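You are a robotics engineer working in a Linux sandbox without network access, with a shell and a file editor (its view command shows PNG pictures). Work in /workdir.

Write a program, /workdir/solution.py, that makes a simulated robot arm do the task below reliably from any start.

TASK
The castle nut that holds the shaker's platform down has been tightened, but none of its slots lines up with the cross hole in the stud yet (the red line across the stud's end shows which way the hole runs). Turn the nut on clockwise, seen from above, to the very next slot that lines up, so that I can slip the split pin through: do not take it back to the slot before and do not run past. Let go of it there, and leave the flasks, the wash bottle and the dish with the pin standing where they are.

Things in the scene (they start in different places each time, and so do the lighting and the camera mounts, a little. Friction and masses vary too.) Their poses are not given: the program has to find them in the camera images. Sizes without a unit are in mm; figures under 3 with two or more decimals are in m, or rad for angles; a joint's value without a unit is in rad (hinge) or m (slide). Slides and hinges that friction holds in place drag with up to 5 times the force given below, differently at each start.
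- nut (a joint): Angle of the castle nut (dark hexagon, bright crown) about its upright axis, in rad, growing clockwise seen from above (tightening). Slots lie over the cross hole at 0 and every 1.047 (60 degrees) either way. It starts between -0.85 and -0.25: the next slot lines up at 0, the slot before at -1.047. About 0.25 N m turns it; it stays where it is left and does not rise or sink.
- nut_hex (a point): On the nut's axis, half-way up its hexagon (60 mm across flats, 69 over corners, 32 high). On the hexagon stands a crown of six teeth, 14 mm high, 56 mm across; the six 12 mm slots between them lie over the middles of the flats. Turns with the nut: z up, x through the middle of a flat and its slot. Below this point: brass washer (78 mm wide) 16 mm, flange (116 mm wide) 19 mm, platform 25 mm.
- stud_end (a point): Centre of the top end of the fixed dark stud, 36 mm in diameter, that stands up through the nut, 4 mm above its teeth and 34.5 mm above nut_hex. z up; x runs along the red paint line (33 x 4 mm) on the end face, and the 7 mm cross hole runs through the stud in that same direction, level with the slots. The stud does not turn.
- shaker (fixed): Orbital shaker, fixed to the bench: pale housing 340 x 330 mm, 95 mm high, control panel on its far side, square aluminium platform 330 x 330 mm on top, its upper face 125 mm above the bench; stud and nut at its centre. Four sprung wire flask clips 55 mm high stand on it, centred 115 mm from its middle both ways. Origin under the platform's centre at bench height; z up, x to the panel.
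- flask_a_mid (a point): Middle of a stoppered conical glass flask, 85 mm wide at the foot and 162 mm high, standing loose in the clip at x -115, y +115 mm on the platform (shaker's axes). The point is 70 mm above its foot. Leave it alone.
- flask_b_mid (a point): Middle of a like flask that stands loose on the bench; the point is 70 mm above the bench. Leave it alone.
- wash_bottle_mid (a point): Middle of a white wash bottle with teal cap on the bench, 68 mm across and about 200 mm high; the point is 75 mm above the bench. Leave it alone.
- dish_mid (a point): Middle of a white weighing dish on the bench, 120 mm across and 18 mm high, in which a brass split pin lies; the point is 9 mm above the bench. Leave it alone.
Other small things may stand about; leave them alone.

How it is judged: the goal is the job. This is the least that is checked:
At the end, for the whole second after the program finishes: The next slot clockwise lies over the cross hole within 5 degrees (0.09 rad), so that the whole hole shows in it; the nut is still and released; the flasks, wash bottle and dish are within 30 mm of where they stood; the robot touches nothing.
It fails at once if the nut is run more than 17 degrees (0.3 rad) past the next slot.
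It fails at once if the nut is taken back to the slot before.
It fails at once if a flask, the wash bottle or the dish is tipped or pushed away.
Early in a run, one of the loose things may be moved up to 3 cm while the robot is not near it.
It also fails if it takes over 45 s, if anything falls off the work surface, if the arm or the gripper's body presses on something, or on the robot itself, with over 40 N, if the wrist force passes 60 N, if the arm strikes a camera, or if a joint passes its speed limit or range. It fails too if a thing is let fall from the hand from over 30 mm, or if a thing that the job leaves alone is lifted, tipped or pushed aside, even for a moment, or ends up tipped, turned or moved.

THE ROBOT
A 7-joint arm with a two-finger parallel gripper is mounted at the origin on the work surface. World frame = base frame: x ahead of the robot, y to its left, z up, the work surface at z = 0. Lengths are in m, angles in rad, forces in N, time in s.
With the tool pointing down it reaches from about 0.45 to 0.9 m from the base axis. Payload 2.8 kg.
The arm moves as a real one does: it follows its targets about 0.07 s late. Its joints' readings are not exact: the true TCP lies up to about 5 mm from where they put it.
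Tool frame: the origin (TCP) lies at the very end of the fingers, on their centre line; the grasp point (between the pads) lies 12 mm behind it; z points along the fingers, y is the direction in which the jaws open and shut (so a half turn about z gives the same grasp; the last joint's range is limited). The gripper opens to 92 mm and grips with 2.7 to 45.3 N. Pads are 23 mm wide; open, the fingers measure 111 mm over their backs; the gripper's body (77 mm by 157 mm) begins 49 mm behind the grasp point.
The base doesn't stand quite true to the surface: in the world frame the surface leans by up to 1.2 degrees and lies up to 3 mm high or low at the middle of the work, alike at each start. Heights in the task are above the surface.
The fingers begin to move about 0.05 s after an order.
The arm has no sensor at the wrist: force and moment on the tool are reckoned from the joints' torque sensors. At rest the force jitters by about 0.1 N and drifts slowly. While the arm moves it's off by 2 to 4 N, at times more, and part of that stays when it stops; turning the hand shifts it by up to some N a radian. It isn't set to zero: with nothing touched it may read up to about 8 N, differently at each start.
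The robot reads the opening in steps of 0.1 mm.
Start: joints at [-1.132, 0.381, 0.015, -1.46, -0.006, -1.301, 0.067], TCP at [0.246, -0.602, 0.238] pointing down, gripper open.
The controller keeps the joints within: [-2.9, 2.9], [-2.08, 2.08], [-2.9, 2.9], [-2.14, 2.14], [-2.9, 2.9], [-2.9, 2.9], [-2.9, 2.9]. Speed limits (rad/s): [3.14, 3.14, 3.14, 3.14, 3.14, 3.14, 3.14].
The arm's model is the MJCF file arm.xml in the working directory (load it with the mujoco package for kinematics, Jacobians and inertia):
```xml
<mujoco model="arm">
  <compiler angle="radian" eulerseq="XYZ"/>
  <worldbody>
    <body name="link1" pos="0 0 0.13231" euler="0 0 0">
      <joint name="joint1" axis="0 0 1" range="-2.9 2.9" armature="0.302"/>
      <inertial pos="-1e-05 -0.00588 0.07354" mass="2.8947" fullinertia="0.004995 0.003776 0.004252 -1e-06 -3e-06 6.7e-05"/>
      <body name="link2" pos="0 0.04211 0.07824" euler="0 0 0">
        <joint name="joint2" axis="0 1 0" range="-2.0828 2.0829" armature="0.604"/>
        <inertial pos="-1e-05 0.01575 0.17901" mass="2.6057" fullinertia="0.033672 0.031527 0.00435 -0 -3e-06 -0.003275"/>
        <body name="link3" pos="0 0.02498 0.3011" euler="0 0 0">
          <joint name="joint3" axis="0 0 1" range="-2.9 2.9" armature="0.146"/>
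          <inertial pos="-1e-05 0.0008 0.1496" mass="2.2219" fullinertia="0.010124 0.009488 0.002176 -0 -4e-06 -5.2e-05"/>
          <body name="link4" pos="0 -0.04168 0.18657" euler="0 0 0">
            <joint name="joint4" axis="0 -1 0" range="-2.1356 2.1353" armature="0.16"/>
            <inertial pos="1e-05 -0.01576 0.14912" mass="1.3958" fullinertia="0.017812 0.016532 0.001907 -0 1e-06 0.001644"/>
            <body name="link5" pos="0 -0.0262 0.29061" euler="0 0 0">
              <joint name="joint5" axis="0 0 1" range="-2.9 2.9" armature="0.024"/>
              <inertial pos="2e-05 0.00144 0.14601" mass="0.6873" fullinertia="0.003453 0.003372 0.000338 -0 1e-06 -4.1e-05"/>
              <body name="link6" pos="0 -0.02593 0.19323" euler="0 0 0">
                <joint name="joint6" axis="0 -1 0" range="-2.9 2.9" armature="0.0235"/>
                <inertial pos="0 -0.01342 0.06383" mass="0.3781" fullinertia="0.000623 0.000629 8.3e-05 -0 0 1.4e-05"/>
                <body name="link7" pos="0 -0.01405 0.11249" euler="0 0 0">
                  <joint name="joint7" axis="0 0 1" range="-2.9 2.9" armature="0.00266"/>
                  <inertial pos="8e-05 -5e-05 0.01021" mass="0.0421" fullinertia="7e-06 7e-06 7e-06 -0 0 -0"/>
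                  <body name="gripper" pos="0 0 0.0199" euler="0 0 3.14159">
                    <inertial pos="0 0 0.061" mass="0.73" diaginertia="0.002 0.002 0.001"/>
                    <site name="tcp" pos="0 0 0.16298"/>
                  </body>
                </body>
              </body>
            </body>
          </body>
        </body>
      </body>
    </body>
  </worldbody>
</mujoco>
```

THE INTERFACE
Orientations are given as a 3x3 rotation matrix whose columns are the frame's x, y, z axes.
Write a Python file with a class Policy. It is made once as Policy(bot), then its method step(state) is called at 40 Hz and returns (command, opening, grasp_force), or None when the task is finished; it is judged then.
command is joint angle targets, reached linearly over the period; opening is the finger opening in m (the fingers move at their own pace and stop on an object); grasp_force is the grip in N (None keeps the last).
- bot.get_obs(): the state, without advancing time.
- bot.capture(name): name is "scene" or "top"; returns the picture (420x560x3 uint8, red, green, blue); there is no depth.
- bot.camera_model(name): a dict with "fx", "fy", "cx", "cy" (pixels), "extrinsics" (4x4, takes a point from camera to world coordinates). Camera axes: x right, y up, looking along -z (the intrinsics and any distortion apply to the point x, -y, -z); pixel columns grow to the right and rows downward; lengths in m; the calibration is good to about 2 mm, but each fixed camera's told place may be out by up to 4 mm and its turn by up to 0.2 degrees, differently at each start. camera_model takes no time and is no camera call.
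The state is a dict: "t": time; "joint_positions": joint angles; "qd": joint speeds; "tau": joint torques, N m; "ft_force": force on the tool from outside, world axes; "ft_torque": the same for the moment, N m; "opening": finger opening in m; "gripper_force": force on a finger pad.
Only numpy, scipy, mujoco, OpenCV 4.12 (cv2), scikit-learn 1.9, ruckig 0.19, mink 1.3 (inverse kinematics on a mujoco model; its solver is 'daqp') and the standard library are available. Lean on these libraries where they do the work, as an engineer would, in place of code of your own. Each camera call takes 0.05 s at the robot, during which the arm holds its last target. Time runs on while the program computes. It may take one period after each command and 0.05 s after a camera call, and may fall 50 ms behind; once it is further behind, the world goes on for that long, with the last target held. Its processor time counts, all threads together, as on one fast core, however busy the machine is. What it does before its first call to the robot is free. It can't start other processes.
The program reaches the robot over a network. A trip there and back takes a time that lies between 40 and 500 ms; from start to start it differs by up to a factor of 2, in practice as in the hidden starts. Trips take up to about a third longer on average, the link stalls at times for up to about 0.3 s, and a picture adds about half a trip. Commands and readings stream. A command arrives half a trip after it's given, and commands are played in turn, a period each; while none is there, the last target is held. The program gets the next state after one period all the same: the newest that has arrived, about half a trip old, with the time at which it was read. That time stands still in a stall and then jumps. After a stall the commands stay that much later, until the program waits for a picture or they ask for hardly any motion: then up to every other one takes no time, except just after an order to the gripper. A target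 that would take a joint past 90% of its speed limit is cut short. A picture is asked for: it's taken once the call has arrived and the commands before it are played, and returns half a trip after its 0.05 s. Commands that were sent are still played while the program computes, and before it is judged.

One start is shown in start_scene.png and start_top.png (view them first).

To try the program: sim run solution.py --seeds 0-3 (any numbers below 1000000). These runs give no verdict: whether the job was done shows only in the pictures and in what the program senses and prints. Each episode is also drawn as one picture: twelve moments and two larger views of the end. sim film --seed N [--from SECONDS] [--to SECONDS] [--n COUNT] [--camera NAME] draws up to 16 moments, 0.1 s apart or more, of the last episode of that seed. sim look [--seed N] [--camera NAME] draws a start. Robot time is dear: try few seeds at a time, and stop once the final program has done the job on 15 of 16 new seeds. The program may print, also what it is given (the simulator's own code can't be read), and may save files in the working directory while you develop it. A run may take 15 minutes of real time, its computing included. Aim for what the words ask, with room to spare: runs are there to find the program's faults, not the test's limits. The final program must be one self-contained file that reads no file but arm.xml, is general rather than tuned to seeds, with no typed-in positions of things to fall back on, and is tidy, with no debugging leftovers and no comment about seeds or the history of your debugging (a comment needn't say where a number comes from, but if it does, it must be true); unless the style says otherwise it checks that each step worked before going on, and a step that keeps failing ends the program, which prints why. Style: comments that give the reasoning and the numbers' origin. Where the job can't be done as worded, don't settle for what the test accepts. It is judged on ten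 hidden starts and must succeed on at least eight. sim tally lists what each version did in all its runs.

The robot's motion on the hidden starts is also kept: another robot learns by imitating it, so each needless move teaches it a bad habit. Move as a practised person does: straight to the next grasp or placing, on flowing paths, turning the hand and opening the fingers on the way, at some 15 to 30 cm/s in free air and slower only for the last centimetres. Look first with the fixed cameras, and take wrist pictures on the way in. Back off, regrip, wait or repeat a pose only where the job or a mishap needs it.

View /workdir/start_scene.png

View /workdir/start_top.png

```bash
cd /workdir; ls -la; sim --help; sim run --help; sim look --help; nproc
```

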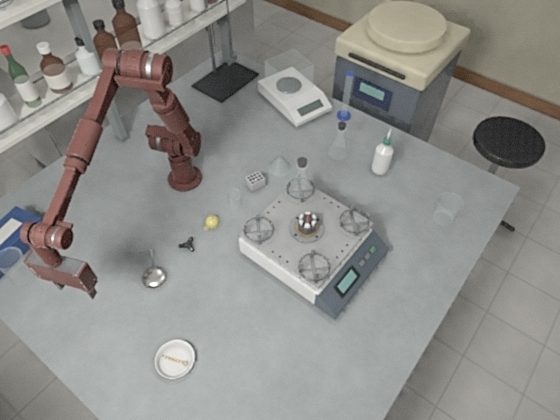

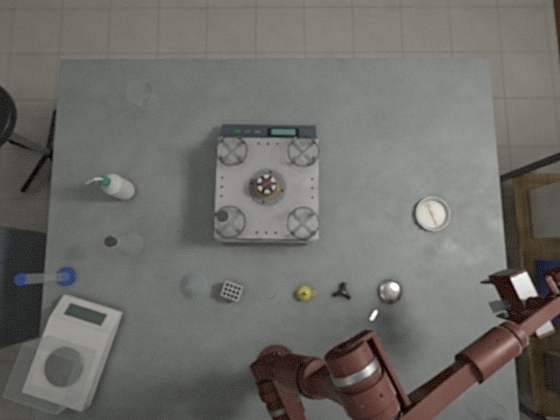

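```text
total 636
drwxr-xr-x  3 agent agent   4096 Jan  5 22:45 .
drwxr-xr-x 23 root  root    4096 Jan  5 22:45 ..
-rw-r--r--  1 agent agent   2398 Jan  1  1970 arm.xml
drwxr-xr-x  2 agent agent   4096 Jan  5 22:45 pics
-rw-r--r--  1 agent agent 317772 Jan  1  1970 start_scene.png
-rw-r--r--  1 agent agent 314368 Jan  1  1970 start_top.png
usage: sim [-h] {run,look,film,tally} ...

positional arguments:
  {run,look,film,tally}

options:
  -h, --help            show this help message and exit
usage: sim run [-h] [--seeds SEEDS] [--film] program

positional arguments:
  program

options:
  -h, --help     show this help message and exit
  --seeds SEEDS
  --film
usage: sim look [-h] [--seed SEED] [--camera CAMERA]

options:
  -h, --help       show this help message and exit
  --seed SEED
  --camera CAMERA
4
```

```bash
cd /workdir; mkdir -p data; cat > grab.py <<'E'
import numpy as np, pickle, time
class Policy:
    def __init__(s,bot):
        s.bot=bot
    def step(s,st):
        b=s.bot
        d={'cam':{n:b.camera_model(n) for n in('top','scene')},'top':[],'scene':[]}
        ts=[]
        for i in range(8):
            for n in('top','scene'):
                d[n].append(b.capture(n)); ts.append(round(b.get_obs()['t'],3))
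        print(ts); print(d['cam']); print(st)
        k=abs(hash(tuple(np.asarray(d['cam']['top']['extrinsics']).ravel().tolist())))%100000
        print('key',k)
        pickle.dump(d,open(f'data/g_{k}.pkl','wb'))
        return None
E
time sim run grab.py --seeds 0-3; ls data pics
```

```text
seed 0: ran (5.82 s)
  peaks (forces smoothed over 0.04 s; joint_speed as a share of its limit): {'wrist_N': 0.03, 'joint_speed': 0.0}
  printed:
    [0.208, 0.525, 0.808, 1.083, 1.367, 1.675, 1.95, 2.242, 2.508, 2.783, 3.067, 3.35, 3.608, 3.892, 4.167, 4.442]
    {'top': {'fx': 365.00814548148, 'fy': 365.00814548148, 'cx': 277.81313880227174, 'cy': 215.63957043581792, 'extrinsics': array([[-0.00588558,  0.98694296, -0.16096259,  0.32598609],
           [-0.9999074 , -0.0038333 ,  0.0130576 ,  0.00273296],
           [ 0.01227009,  0.16102454,  0.98687413,  1.25985372],
           [ 0.        ,  0.        ,  0.        ,  1.        ]])}, 'scene': {'fx': 444.9770363350977, 'fy': 444.9770363350977, 'cx': 281.68778324982816, 'cy': 216.37822933492478, 'extrinsics': array([[ 0.81381555, -0.46930983,  0.34271349,  1.02424245],
           [ 0.58109436,  0.66307924, -0.47186361, -0.72177263],
           [-0.00579597,  0.58315882,  0.81233749,  1.37599363],
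           [ 0.        ,  0.        ,  0.        ,  1.        ]])}}
    {'t': 0.0, 'joint_positions': array([-1.13343863,  0.38370525,  0.01766459, -1.45999412, -0.00306614,
           -1.29821535,  0.06840156]), 'qd': array([-0.00136637, -0.00034171, -0.00103837,  0.00039496,  0.00046026,
            0.00174639,  0.00034304]), 'tau': array([ -2.23344657, -24.09642839,  -3.11792565,  14.63124183,
            -1.51578272,   0.401682  ,   0.14925665]), 'ft_force': array([ 2.49269804,  2.66550984, -4.32914437]), 'ft_torque': array([ 0.43272969, -0.22430644,  0.1101999 ]), 'gripper_force': 0.0, 'opening': 0.09165}
    key 27294
seed 1: ran (5.57 s)
  peaks (forces smoothed over 0.04 s; joint_speed as a share of its limit): {'wrist_N': 0.03, 'joint_speed': 0.0}
  printed:
    [0.192, 0.467, 0.725, 0.992, 1.258, 1.517, 1.767, 2.05, 2.308, 2.575, 2.842, 3.117, 3.4, 3.667, 3.925, 4.2]
    {'top': {'fx': 365.00814548148, 'fy': 365.00814548148, 'cx': 277.81313880227174, 'cy': 215.63957043581792, 'extrinsics': array([[-0.01997271,  0.98535867, -0.16932033,  0.31096663],
           [-0.99977272, -0.01842063,  0.01073256,  0.01278359],
           [ 0.00745643,  0.16949621,  0.98550263,  1.28240732],
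           [ 0.        ,  0.        ,  0.        ,  1.        ]])}, 'scene': {'fx': 444.9770363350977, 'fy': 444.9770363350977, 'cx': 281.68778324982816, 'cy': 216.37822933492478, 'extrinsics': array([[ 8.20442059e-01, -4.55067129e-01,  3.46105093e-01,
             1.02614971e+00],
           [ 5.71729455e-01,  6.53567083e-01, -4.95959171e-01,
            -7.44145375e-01],
           [-5.08179847e-04,  6.04784240e-01,  7.96389205e-01,
             1.33976215e+00],
           [ 0.00000000e+00,  0.00000000e+00,  0.00000000e+00,
             1.00000000e+00]])}}
    {'t': 0.0, 'joint_positions': array([-1.13343352,  0.38370993,  0.01765747, -1.4599992 , -0.0030647 ,
           -1.29820183,  0.06839146]), 'qd': array([-1.21684497e-03,  3.80329407e-05,  9.12475404e-04,  1.27954602e-03,
            5.88614902e-04,  9.70241586e-04,  6.35991016e-04]), 'tau': array([ 1.20158042e+00, -2.26350347e+01, -3.34353798e-01,  1.16028806e+01,
           -2.79019914e-01, -5.23749191e-01, -6.85860993e-03]), 'ft_force': array([-0.19027169, -4.05652922, -1.15721599]), 'ft_torque': array([-0.00608275,  0.00745344, -0.04231745]), 'gripper_force': 0.0, 'opening': 0.09165}
    key 74295
seed 2: ran (4.6 s)
  peaks (forces smoothed over 0.04 s; joint_speed as a share of its limit): {'wrist_N': 0.03, 'joint_speed': 0.0}
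  printed:
    [0.15, 0.367, 0.575, 0.783, 0.992, 1.192, 1.392, 1.6, 1.808, 2.017, 2.225, 2.442, 2.633, 2.842, 3.033, 3.25]
    {'top': {'fx': 365.00814548148, 'fy': 365.00814548148, 'cx': 277.81313880227174, 'cy': 215.63957043581792, 'extrinsics': array([[ 0.01477409,  0.98635026, -0.16399661,  0.32064445],
           [-0.99916263,  0.02082199,  0.03522064,  0.03072608],
           [ 0.03815462,  0.16333893,  0.98583194,  1.28529179],
           [ 0.        ,  0.        ,  0.        ,  1.        ]])}, 'scene': {'fx': 444.9770363350977, 'fy': 444.9770363350977, 'cx': 281.68778324982816, 'cy': 216.37822933492478, 'extrinsics': array([[ 0.81669151, -0.45968761,  0.34885854,  1.04418459],
           [ 0.57669343,  0.6720987 , -0.46444378, -0.71735376],
           [-0.02096832,  0.58049172,  0.81399613,  1.36368812],
           [ 0.        ,  0.        ,  0.        ,  1.        ]])}}
    {'t': 0.0, 'joint_positions': array([-1.13342664,  0.3837101 ,  0.01766075, -1.45999459, -0.00307026,
           -1.29819773,  0.06839486]), 'qd': array([ 0.00029356,  0.00044601,  0.00042124, -0.00035049,  0.00046239,
            0.0004485 ,  0.00031991]), 'tau': array([ 2.17570078e-01, -2.39070386e+01, -1.20455704e+00,  1.37911141e+01,
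           -9.66093022e-01, -1.32291297e-01,  1.95701660e-02]), 'ft_force': array([-0.20537492, -0.29984472, -4.11844884]), 'ft_torque': array([ 0.09924765, -0.30758954,  0.01599055]), 'gripper_force': 0.0, 'opening': 0.09165}
    key 61595
seed 3: ran (4.13 s)
  peaks (forces smoothed over 0.04 s; joint_speed as a share of its limit): {'wrist_N': 0.03, 'joint_speed': 0.0}
  printed:
    [0.133, 0.308, 0.483, 0.658, 0.833, 1.017, 1.192, 1.367, 1.542, 1.708, 1.892, 2.058, 2.258, 2.45, 2.625, 2.783]
    {'top': {'fx': 365.00814548148, 'fy': 365.00814548148, 'cx': 277.81313880227174, 'cy': 215.63957043581792, 'extrinsics': array([[ 2.31470432e-02,  9.90605254e-01, -1.34779243e-01,
             3.33907706e-01],
           [-9.99729829e-01,  2.32212217e-02, -1.02185894e-03,
             1.38179205e-02],
           [ 2.11747984e-03,  1.34766482e-01,  9.90875124e-01,
             1.28679083e+00],
           [ 0.00000000e+00,  0.00000000e+00,  0.00000000e+00,
             1.00000000e+00]])}, 'scene': {'fx': 444.9770363350977, 'fy': 444.9770363350977, 'cx': 281.68778324982816, 'cy': 216.37822933492478, 'extrinsics': array([[ 0.8121902 , -0.46871211,  0.34735579,  1.04275836],
           [ 0.58331163,  0.66237089, -0.47011951, -0.73323368],
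           [-0.00972766,  0.58444313,  0.81137636,  1.36498286],
           [ 0.        ,  0.        ,  0.        ,  1.        ]])}}
    {'t': 0.0, 'joint_positions': array([-1.1334316 ,  0.38370919,  0.01765565, -1.45999517, -0.00305782,
           -1.29820452,  0.06839647]), 'qd': array([-2.40180679e-04,  6.47812881e-04, -3.93321297e-04, -1.12410523e-04,
           -3.30029730e-05, -4.28066062e-04,  1.86569223e-04]), 'tau': array([ -1.28645597, -19.73582949,  -2.11488112,  10.91799792,
            -0.79741996,  -0.0965491 ,   0.12048596]), 'ft_force': array([1.71886768, 0.99815965, 2.12364704]), 'ft_torque': array([-0.02400635, -0.12567227,  0.07278017]), 'gripper_force': 0.0, 'opening': 0.09165}
    key 87920
4 run
data:
g_27294.pkl
g_61595.pkl
g_74295.pkl
g_87920.pkl

pics:

real	0m11.779s
user	0m0.023s
sys	0m0.012s
```

```bash
cd /workdir; ls -la . pics data; for s in 4 5; do sim look --seed $s; done; sim look --seed 4 --camera top; sim film --help; cat > v.py <<'E'
import pickle,glob,cv2,numpy as np
rows=[]
for k in (27294,74295,61595,87920):
    d=pickle.load(open(f'data/g_{k}.pkl','rb'))
    print([np.std(np.array(d[n],float),0).mean() for n in('top','scene')])
    rows.append(np.hstack([np.mean(d[n],0) for n in('top','scene')]))
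cv2.imwrite('o.png',np.vstack(rows)[...,::-1])
E
python v.py
```

View /workdir/o.png

```text
.:
total 644
drwxr-xr-x  4 agent agent   4096 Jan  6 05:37 .
drwxr-xr-x 23 root  root    4096 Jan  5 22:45 ..
-rw-r--r--  1 agent agent   2398 Jan  1  1970 arm.xml
drwxr-xr-x  2 agent agent   4096 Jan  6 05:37 data
-rw-r--r--  1 agent agent    603 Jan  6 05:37 grab.py
drwxr-xr-x  2 agent agent   4096 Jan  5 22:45 pics
-rw-r--r--  1 agent agent 317772 Jan  1  1970 start_scene.png
-rw-r--r--  1 agent agent 314368 Jan  1  1970 start_top.png

data:
total 44120
drwxr-xr-x 2 agent agent     4096 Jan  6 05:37 .
drwxr-xr-x 4 agent agent     4096 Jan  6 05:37 ..
-rw-r--r-- 1 agent agent 11291005 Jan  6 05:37 g_27294.pkl
-rw-r--r-- 1 agent agent 11291005 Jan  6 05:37 g_61595.pkl
-rw-r--r-- 1 agent agent 11291005 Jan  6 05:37 g_74295.pkl
-rw-r--r-- 1 agent agent 11291005 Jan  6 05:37 g_87920.pkl

pics:
total 8
drwxr-xr-x 2 agent agent 4096 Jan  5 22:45 .
drwxr-xr-x 4 agent agent 4096 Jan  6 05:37 ..
picture: /workdir/pics/look_1.png
picture: /workdir/pics/look_2.png
picture: /workdir/pics/look_3.png
usage: sim film [-h] [--seed SEED] [--from START] [--to STOP] [--n N]
                [--camera CAMERA]

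options:
  -h, --help       show this help message and exit
  --seed SEED
  --from START
  --to STOP
  --n N
  --camera CAMERA
[np.float64(2.004604512709801), np.float64(2.0060478609757717)]
[np.float64(1.9952048175156942), np.float64(1.828243780338056)]
[np.float64(2.185964831615525), np.float64(1.9014702604965288)]
[np.float64(2.181396682381523), np.float64(1.7578832584260666)]
[ WARN:0@0.250] global loadsave.cpp:1063 imwrite_ Unsupported depth image for selected encoder is fallbacked to CV_8U.
```

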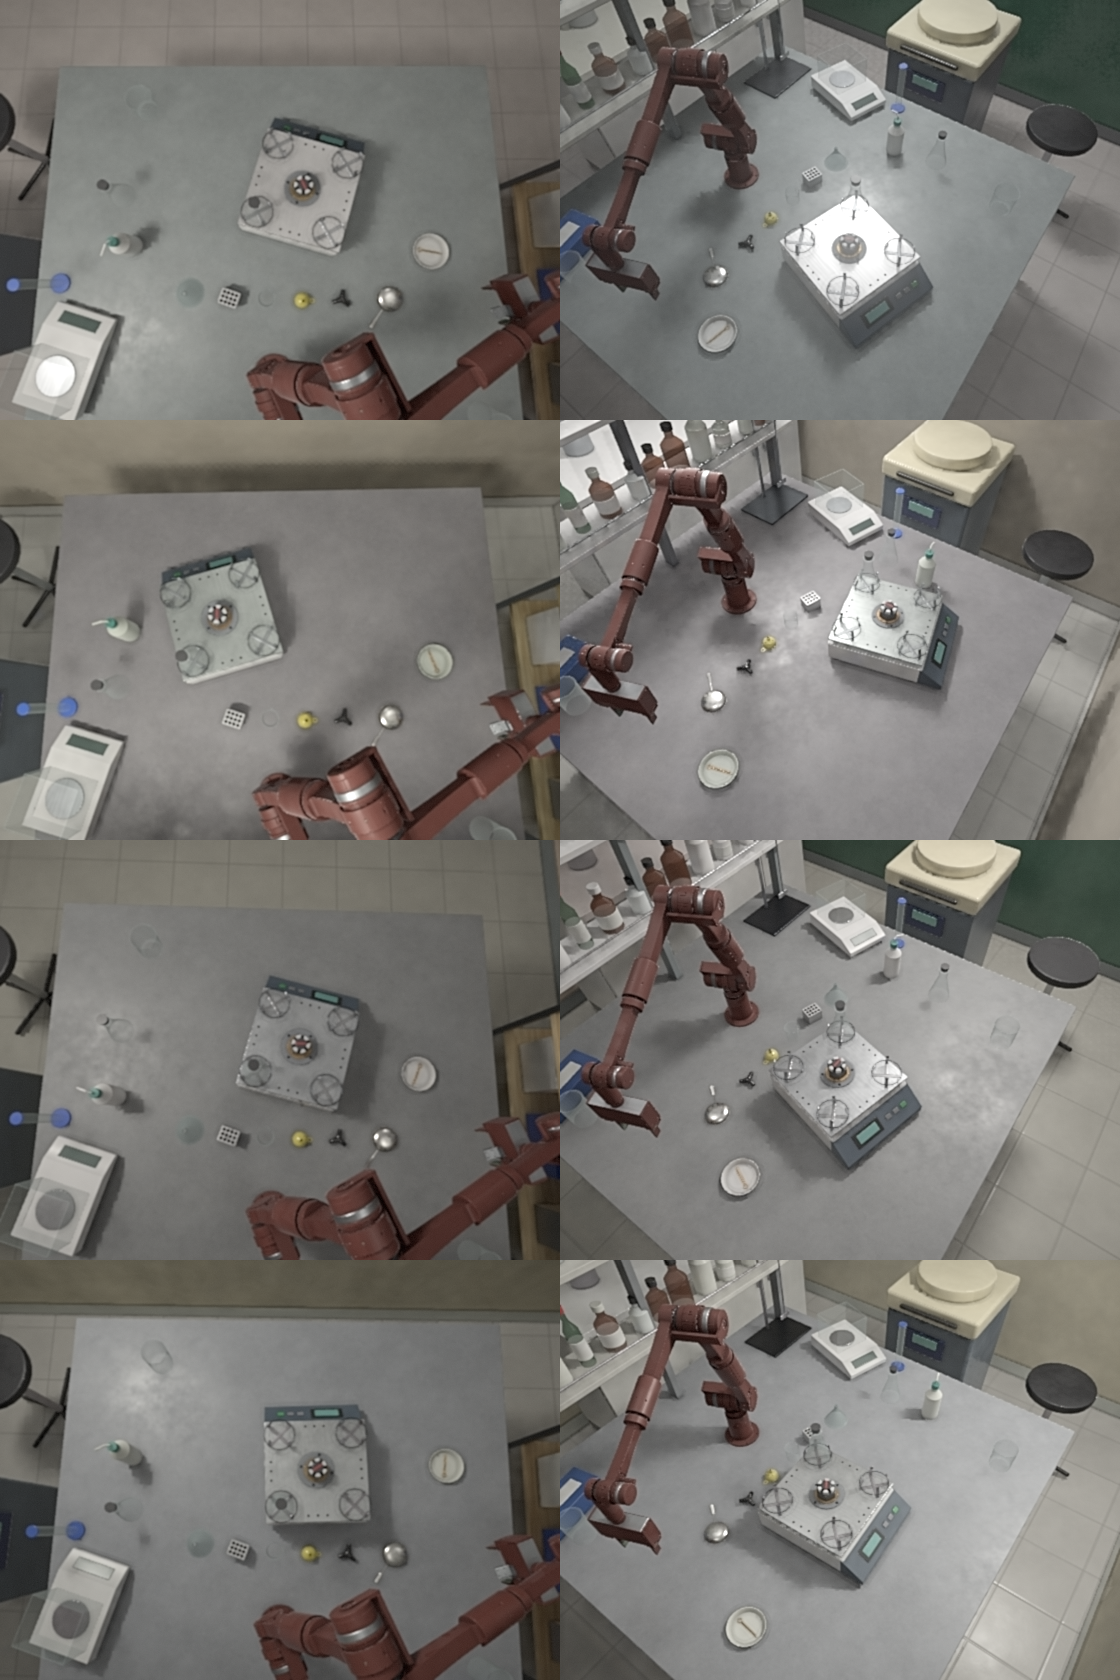

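```bash
cd /workdir; cat > v.py <<'E'
import pickle,glob,cv2,numpy as np
rows=[]
C={27294:((303,185),(289,245)),74295:((218,194),(328,192)),61595:((300,205),(277,230)),87920:((317,209),(266,230))}
for k in C:
    d=pickle.load(open(f'data/g_{k}.pkl','rb'))
    r=[]
    for n,(u,v) in zip(('top','scene'),C[k]):
        for im in (d[n][0],np.mean(d[n],0)):
            r.append(cv2.resize(im[v-20:v+20,u-20:u+20].astype(np.uint8),None,fx=9,fy=9,interpolation=cv2.INTER_NEAREST if im.dtype==np.uint8 else cv2.INTER_CUBIC))
    rows.append(np.hstack(r))
cv2.imwrite('o.png',np.vstack(rows)[...,::-1])
E
python v.py
```

View /workdir/o.png

View /workdir/pics/look_1.png

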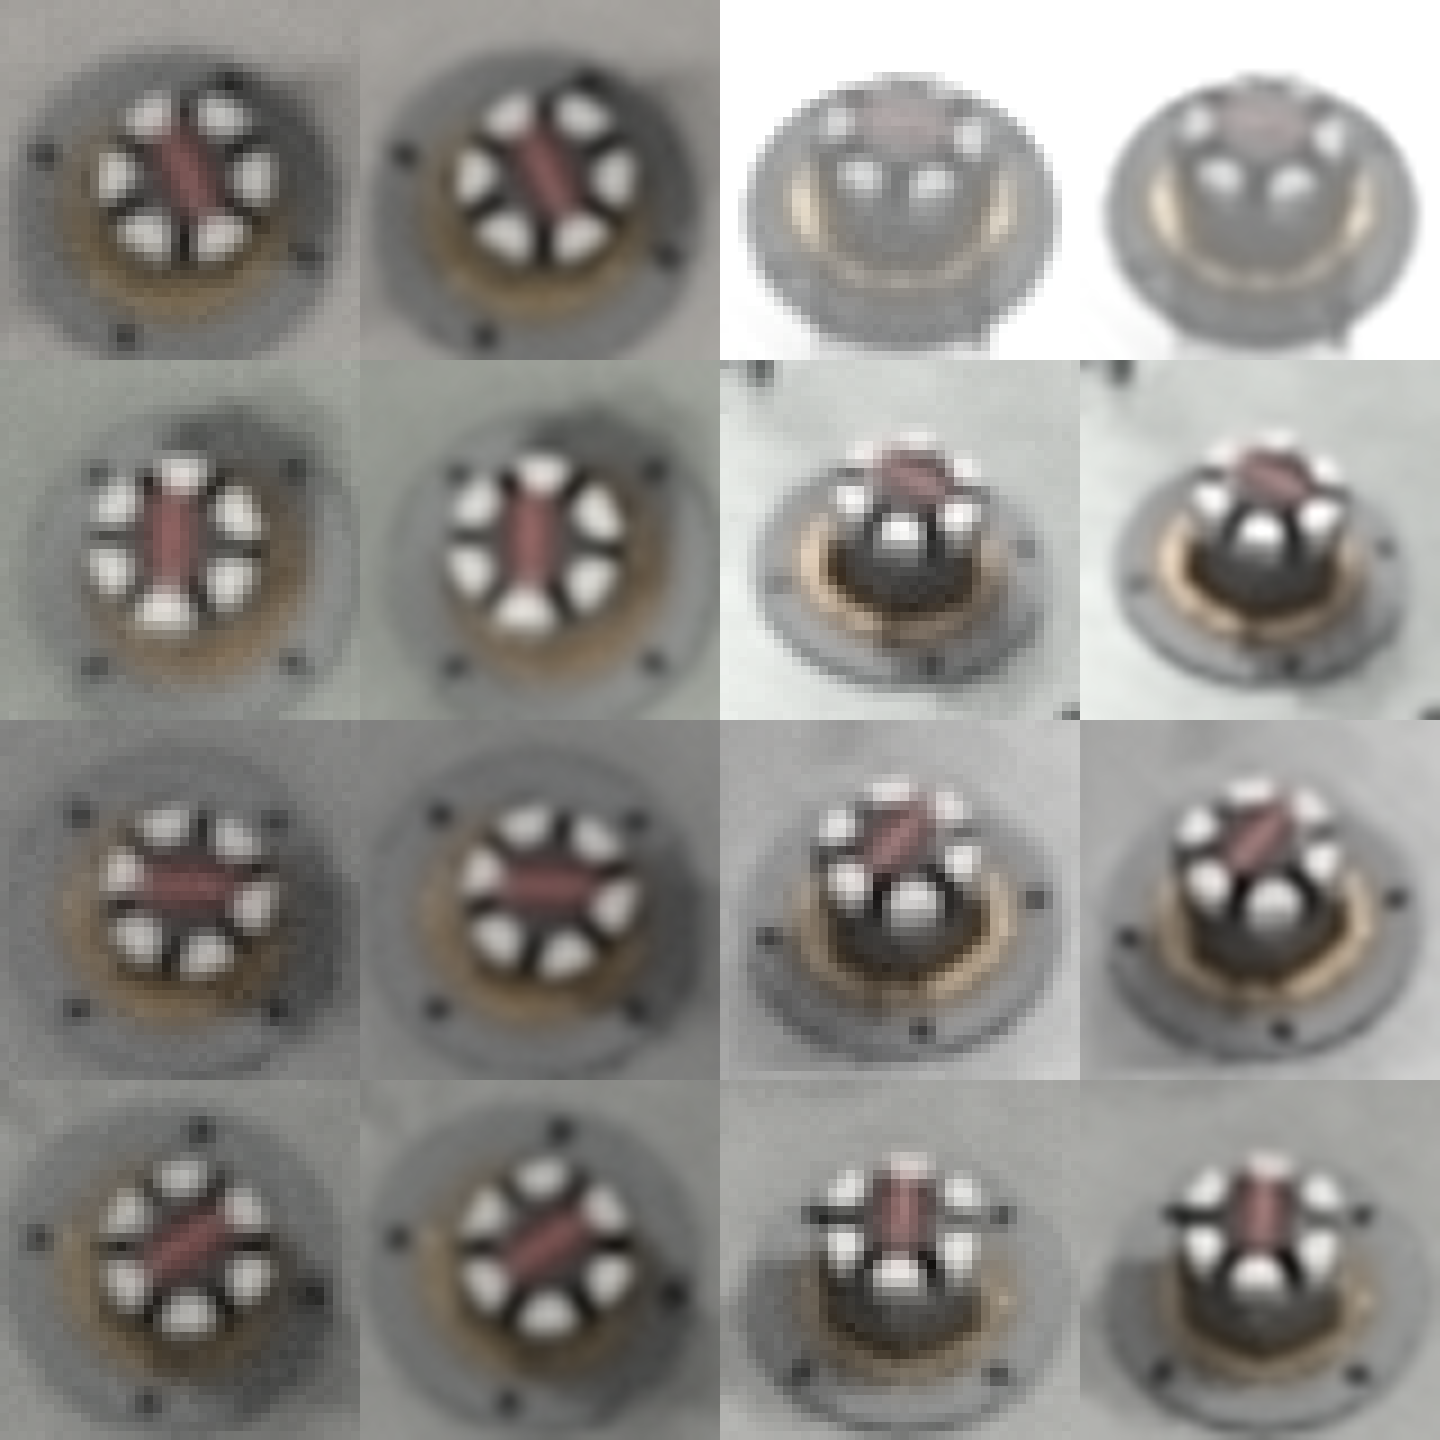

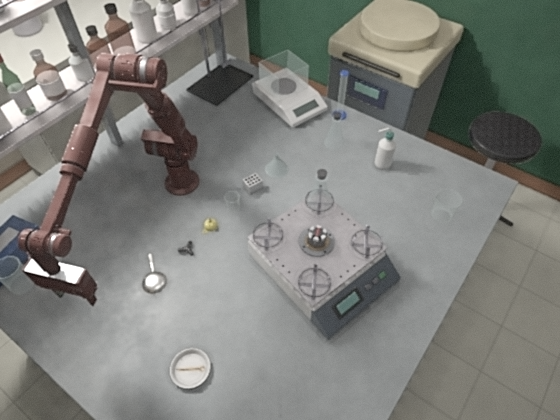

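```bash
cd /workdir; cat > vision.py <<'E'
import cv2
import numpy as np
from scipy.optimize import least_squares

cv2.setNumThreads(1)

# Sizes from the task description, in m; heights are above the bench.
PITCH = np.pi / 3                 # from one slot to the next
HEX_MID = 0.125 + 0.025           # platform's face, then up to the middle of the hexagon
HEX_TOP = HEX_MID + 0.016
WASHER_TOP = HEX_MID - 0.016
STUD_TOP = HEX_MID + 0.0345
TEETH_TOP = STUD_TOP - 0.004
ACROSS_FLATS = 0.060
CROWN_R, STUD_R, WASHER_R = 0.028, 0.018, 0.039
SLOT_WIDTH = 0.012
LINE_LENGTH, LINE_WIDTH = 0.033, 0.004


def wrap(angle, period):
    """The angle's equivalent within half a period of zero."""
    return (angle + period / 2) % period - period / 2


class View:
    """The mean of some pictures from one fixed camera, with that camera's geometry."""

    def __init__(self, model, pictures):
        pose = np.asarray(model["extrinsics"], float)
        self.origin = pose[:3, 3]
        self.axes = pose[:3, :3] * [1, -1, -1]
        self.K = np.array([[model["fx"], 0, model["cx"]], [0, model["fy"], model["cy"]], [0, 0, 1]])
        rgb = np.mean(pictures, axis=0, dtype=np.float32)
        self.grey = cv2.cvtColor(rgb, cv2.COLOR_RGB2GRAY)
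        self.red = rgb[..., 0] - self.grey

    def pixel(self, point):
        p = self.K @ self.axes.T @ (point - self.origin)
        return p[:2] / p[2]

    def rays(self, u, v):
        """Rays through pixels, as horizontal travel per metre of height."""
        d = np.stack([u, v, np.ones_like(u)], -1) @ (self.axes @ np.linalg.inv(self.K)).T
        return d[..., 0] / d[..., 2], d[..., 1] / d[..., 2]

    def plan(self, image, corner, cell, shape, z):
        """The image laid onto the level plane at height z; rows run along x, columns along y."""
        cell_to_world = np.column_stack([[0, cell, 0], [cell, 0, 0], [*corner, z] - self.origin])
        return cv2.warpPerspective(image, self.K @ self.axes.T @ cell_to_world, shape[::-1],
                                   flags=cv2.INTER_LINEAR | cv2.WARP_INVERSE_MAP,
                                   borderMode=cv2.BORDER_REPLICATE)


def crown_search(view, corner, cell, shape):
    """Per cell: how much it looks like six bright teeth round a red mark, and the slots' angle."""
    grey = view.plan(view.grey, corner, cell, shape, TEETH_TOP)
    red = view.plan(view.red, corner, cell, shape, STUD_TOP)
    n = round(WASHER_R / cell)
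    x, y = np.mgrid[-n:n + 1, -n:n + 1] * cell
    r, phi = np.hypot(x, y), np.arctan2(y, x)
    ring = np.exp(-0.5 * ((r - (CROWN_R + STUD_R) / 2) / 0.003) ** 2)
    ring /= ring.sum()
    core = (r < STUD_R / 2) / np.sum(r < STUD_R / 2)

    def over(image, kernel):
        return cv2.filter2D(image, -1, kernel.astype(np.float32))

    six = over(grey, ring * np.cos(6 * phi)) + 1j * over(grey, ring * np.sin(6 * phi))
    variance = np.maximum(over(grey * grey, ring) - over(grey, ring) ** 2, 0)
    # The share of the ring's contrast that is six-fold does not depend on the lighting;
    # the added 5 grey levels keep plain noise from scoring.
    share = 2 * np.abs(six) ** 2 / (variance + 5.0 ** 2)
    redness = np.clip(over(red, core - ring) / 8.0, 0, 1)
    return share * (0.3 + 0.7 * redness), np.angle(-six) / 6


class NutFit:
    """Fits a blurred drawing of the nut and stud to one view.

    A pixel covers 3 mm, so teeth and line are only a few pixels each, but a fit of the whole
    patch still gives their angles. Each surface's shade is solved for, so lighting is free.
    Angles are counter-clockwise from world x.
    """
    FINE = 2      # samples per pixel, each way
    HALF = 16     # half the patch's side in pixels: the nut plus room for the blur

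    def __init__(self, view, xy, slot):
        self.view = view
        u0, v0 = np.rint(view.pixel(np.array([*xy, TEETH_TOP]))).astype(int) - self.HALF
        self.side = side = 2 * self.HALF + 1
        steps = (np.arange(side * self.FINE) + 0.5) / self.FINE - 0.5
        self.rx, self.ry = view.rays(*np.meshgrid(u0 + steps, v0 + steps))
        self.edge = np.linalg.norm(view.origin - [*xy, TEETH_TOP]) / view.K[0, 0] / self.FINE
        self.grey = view.grey[v0:v0 + side, u0:u0 + side].astype(float)
        self.red = view.red[v0:v0 + side, u0:u0 + side].astype(float)

        self.fit_line(xy)
        self.fit_crown(xy, slot)

    def level(self, xy, z, angle=0.0):
        """Where the samples' rays cross height z, in axes turned by angle about xy."""
        ox, oy, oz = self.view.origin
        x, y = ox - xy[0] + self.rx * (z - oz), oy - xy[1] + self.ry * (z - oz)
        c, s = np.cos(angle), np.sin(angle)
        return c * x + s * y, c * y - s * x

    def inside(self, depth):
        """Coverage of a sample that lies this deep inside an outline."""
        return 0.5 + 0.5 * np.tanh(1.5 * depth / self.edge)

    def to_pixels(self, layers, blur):
        stack = cv2.GaussianBlur(np.dstack(layers), (21, 21), blur * self.FINE)
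        return cv2.resize(stack, (self.side, self.side), interpolation=cv2.INTER_AREA)

    def within(self, xy, z, radius):
        return cv2.resize(np.hypot(*self.level(xy, z)), (self.side, self.side)) < radius

    def paint_line(self, xy, angle):
        x, y = self.level(xy, STUD_TOP, angle)
        return (self.inside(LINE_LENGTH / 2 - np.abs(x))
                * (self.inside(y + LINE_WIDTH / 2) - self.inside(y - LINE_WIDTH / 2)))

    def surfaces(self, xy, slot, line):
        """How much of each sample shows each surface, painted from the top down."""
        def radius(z):
            return np.hypot(*self.level(xy, z))

        def teeth(z):
            off_slot = np.min([np.abs(self.level(xy, z, slot + k * PITCH)[1]) for k in range(3)], 0)
            return self.inside(np.minimum(CROWN_R - radius(z), off_slot - SLOT_WIDTH / 2))

        def hexagon(z):
            out = np.max([np.abs(self.level(xy, z, slot + k * PITCH)[0]) for k in range(3)], 0)
            return self.inside(ACROSS_FLATS / 2 - out)

        def stud(z):
            return self.inside(STUD_R - radius(z))

        covered = stud(STUD_TOP)

        def shown(shape):
            new = np.maximum(shape - covered, 0)
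            covered[:] += new
            return new

        paint = self.paint_line(xy, line)
        stud_end = covered - paint
        dark = shown(stud(TEETH_TOP))
        tops = shown(np.minimum(teeth(TEETH_TOP) + stud(TEETH_TOP), 1))
        flanks = np.zeros_like(tops)
        for z in np.linspace(TEETH_TOP, HEX_TOP, 5)[1:]:
            dark += shown(stud(z))
            flanks += shown(teeth(z))
        hex_top = shown(hexagon(HEX_TOP))
        flats = shown(hexagon(HEX_MID)) + shown(hexagon(WASHER_TOP))
        washer = shown(self.inside(WASHER_R - radius(WASHER_TOP)))
        rest = 1 - covered
        # Flanks and background are lit unevenly, so their shade may slope across the patch.
        x, y = np.array(self.level(xy, TEETH_TOP)) / CROWN_R
        return [paint, stud_end, dark + hex_top, tops, flats, washer,
                flanks, flanks * x, flanks * y, rest, rest * x, rest * y]

    @staticmethod
    def misfit(columns, seen):
        normal = columns.T @ columns + 1e-4 * np.eye(columns.shape[1])
        return columns @ np.linalg.solve(normal, columns.T @ seen) - seen

    @staticmethod
    def solve(residual, start, scale):
        """Least squares; returns the parameters and their standard errors."""
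        start, scale = np.array(start), np.array(scale)
        fit = least_squares(lambda p: residual(start + p * scale), np.zeros(len(start)),
                            ftol=1e-4, xtol=1e-3, max_nfev=15)
        spread = np.linalg.inv(fit.jac.T @ fit.jac + 1e-6 * np.eye(len(start))) * np.mean(fit.fun ** 2)
        return start + fit.x * scale, np.sqrt(np.diag(spread)) * scale, np.sqrt(np.mean(fit.fun**2))

    def fit_line(self, xy):
        use = self.within(xy, STUD_TOP, 0.024)

        def residual(p):
            paint = self.to_pixels([self.paint_line(p[:2], p[2])], abs(p[3]))[use]
            return self.misfit(np.column_stack([paint, np.ones_like(paint), self.grey[use] / 255]), self.red[use])

        rough = min(np.arange(0, np.pi, np.pi / 12), key=lambda a: np.sum(residual([*xy, a, 1.2]) ** 2))
        p, error, self.rr = self.solve(residual, [*xy, rough, 1.2], [0.002, 0.002, 0.1, 0.3])
        self.line, self.line_error = p[2], error[2]
        self.pl=p

    def fit_crown(self, xy, slot):
        use = self.within(xy, TEETH_TOP, CROWN_R + 0.002) | self.within(xy, HEX_TOP, CROWN_R + 0.002)

        def residual(p):
            return self.misfit(self.to_pixels(self.surfaces(p[:2], p[2], p[4]), abs(p[3]))[use], self.grey[use])

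        p, error, self.rg = self.solve(residual, [*xy, slot, 0.6, self.line], [0.002, 0.002, 0.1, 0.2, 0.1])
        self.xy, self.slot, self.slot_error = p[:2], p[2], error[2]
        self.pc=p; self.ec=error
        self.res=np.zeros_like(self.grey); self.res[use]=residual(p); self.use=use
E
cat > tv.py <<'E'
import os; os.environ['OMP_NUM_THREADS']='1'
import pickle,glob,time,sys
from vision import *
from scipy.ndimage import map_coordinates
def bolts(v,xy,line):
    best=[]
    A=np.radians(np.arange(-15,15,.1))
    def samp(r,a):
        P=np.stack([xy[0]+r*np.cos(a),xy[1]+r*np.sin(a),0*a+.133],-1)-v.origin
        p=P@(v.K@v.axes.T).T
        return np.log(map_coordinates(v.grey,[p[:,1]/p[:,2],p[:,0]/p[:,2]],order=3))
    s=0
    for k in range(4):
      a=line+np.pi/4+k*np.pi/2+A
      if v.origin[0]>.8 and np.cos(a[150]-np.arctan2(*(xy-v.origin[:2])[::-1]))>.5: continue
      for r in(.046,.048,.05):
        for da in (-.04,0,.04): s=s+samp(r,a+da)
    return np.degrees(A[np.argmin(s)])
rows=[]
for f in sorted(glob.glob('data/g_*.pkl')):
    d=pickle.load(open(f,'rb')); r=[]
    for n in('top','scene'):
        t=time.time()
        v=View(d['cam'][n],d[n][:int(sys.argv[1])])
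        c=np.array([.25,-.6]);sc,an=crown_search(v,c,.002,(375,600))
        i=np.unravel_index(sc.argmax(),sc.shape); s2=sc.copy(); s2[max(i[0]-15,0):i[0]+15,max(i[1]-15,0):i[1]+15]=0
        t1=time.time()
        F=NutFit(v,c+.002*np.array(i),an[i]);t2=time.time()
        D=np.degrees
        print(f[7:-4],n[:3],'sc %.2f/%.2f'%(sc.max(),s2.max()),(F.xy*1e3).round(1),'slot %.1f(%.1f) r%.1f'%(D(F.slot)%60,D(F.slot_error),D(an[i])%60),'line %.1f(%.1f) lum %.1f(%.1f) bolt %.1f'%(D(F.line),D(F.line_error),D(F.pc[4]),D(F.ec[4]),D(F.line)+bolts(v,F.xy,F.line)),'blur %.2f %.2f res %.1f %.1f t %.2f %.2f'%(F.pl[3],F.pc[3],F.rr,F.rg,t1-t,t2-t1),((F.pl[:2]-F.xy)*1e3).round(1))
        r+= [F.grey,(F.grey+F.res)*F.use,128+4*F.res,100+3*F.red]
    rows.append(np.hstack(r))
cv2.imwrite('o.png',cv2.resize(np.vstack(rows[:6]).clip(0,255).astype(np.uint8),None,fx=6,fy=6,interpolation=0))
E
python tv.py 1; python tv.py 8
```

View /workdir/o.png

```text
27294 top sc 0.79/0.28 [599.7 -88.9] slot 58.0(0.2) r58.3 line 23.5(0.3) lum 21.5(2.2) bolt 22.8 blur 2.02 1.00 res 0.6 8.9 t 0.07 0.12 [-0.5 -0.4]
27294 sce sc 0.30/0.11 [589.9 -86.1] slot 58.9(0.3) r59.2 line 23.0(0.6) lum 26.9(3.7) bolt 23.7 blur 1.90 0.57 res 0.3 7.9 t 0.06 0.11 [-0.1  0.3]
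61595 top sc 0.82/0.31 [545. -78.] slot 46.4(0.2) r46.9 line 90.0(0.4) lum 90.9(2.7) bolt 90.7 blur 1.97 1.13 res 0.6 8.8 t 0.05 0.12 [0.  0.1]
61595 sce sc 0.65/0.13 [538.8 -73.8] slot 46.9(0.3) r45.7 line 90.4(0.3) lum 90.6(5.0) bolt 88.9 blur 2.00 1.02 res 0.4 14.9 t 0.05 0.10 [-0.1 -0.5]
74295 top sc 0.81/0.31 [573.2 188.2] slot 23.0(0.2) r23.7 line 0.5(0.3) lum -1.4(2.9) bolt 0.0 blur 2.03 1.09 res 0.6 11.7 t 0.05 0.08 [0.1 0.1]
74295 sce sc 0.52/0.10 [578.6 181.1] slot 22.9(0.4) r24.3 line 2.5(0.6) lum -8.9(10.0) bolt 0.3 blur 1.99 0.94 res 0.5 14.9 t 0.05 0.16 [0.5 0.3]
87920 top sc 0.82/0.20 [ 514.6 -105.6] slot 32.6(0.2) r33.1 line 124.2(0.4) lum 125.7(2.5) bolt 124.5 blur 1.99 1.14 res 0.7 9.4 t 0.06 0.11 [-0.5  0.5]
87920 sce sc 0.70/0.09 [ 513.5 -104.3] slot 33.4(0.3) r32.5 line 124.7(0.3) lum 120.3(3.3) bolt 123.0 blur 1.99 0.92 res 0.5 14.4 t 0.05 0.09 [-0.1  0.1]
27294 top sc 0.80/0.28 [599.7 -88.9] slot 58.0(0.2) r58.4 line 23.9(0.3) lum 21.8(2.1) bolt 23.0 blur 2.02 1.00 res 0.6 8.6 t 0.07 0.11 [-0.5 -0.4]
27294 sce sc 0.30/0.11 [590.  -86.1] slot 58.8(0.3) r59.2 line 22.5(0.3) lum 25.6(3.7) bolt 23.1 blur 1.89 0.58 res 0.1 7.7 t 0.06 0.12 [-0.   0.3]
61595 top sc 0.82/0.32 [545. -78.] slot 46.4(0.2) r46.9 line 90.0(0.3) lum 90.7(2.5) bolt 90.4 blur 1.98 1.14 res 0.5 8.3 t 0.05 0.11 [0. 0.]
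61595 sce sc 0.65/0.13 [538.8 -73.8] slot 46.9(0.3) r45.7 line 89.8(0.3) lum 91.0(4.9) bolt 88.9 blur 1.98 1.02 res 0.3 14.7 t 0.05 0.12 [-0.1 -0.4]
74295 top sc 0.82/0.32 [573.2 188.2] slot 23.0(0.2) r23.7 line 0.2(0.2) lum -1.4(2.8) bolt 0.1 blur 2.03 1.09 res 0.5 11.5 t 0.05 0.09 [0.2 0.1]
74295 sce sc 0.52/0.10 [578.6 181.1] slot 22.9(0.4) r24.3 line 1.6(0.5) lum -8.3(10.0) bolt 0.0 blur 2.00 0.93 res 0.4 14.8 t 0.05 0.12 [0.6 0.2]
87920 top sc 0.82/0.20 [ 514.6 -105.5] slot 32.6(0.2) r33.0 line 124.2(0.3) lum 125.5(2.4) bolt 124.7 blur 1.99 1.12 res 0.6 9.2 t 0.05 0.12 [-0.5  0.5]
87920 sce sc 0.70/0.09 [ 513.5 -104.3] slot 33.4(0.3) r32.5 line 124.5(0.3) lum 120.5(3.2) bolt 122.9 blur 1.99 0.92 res 0.4 14.2 t 0.05 0.09 [-0.1  0.1]
```

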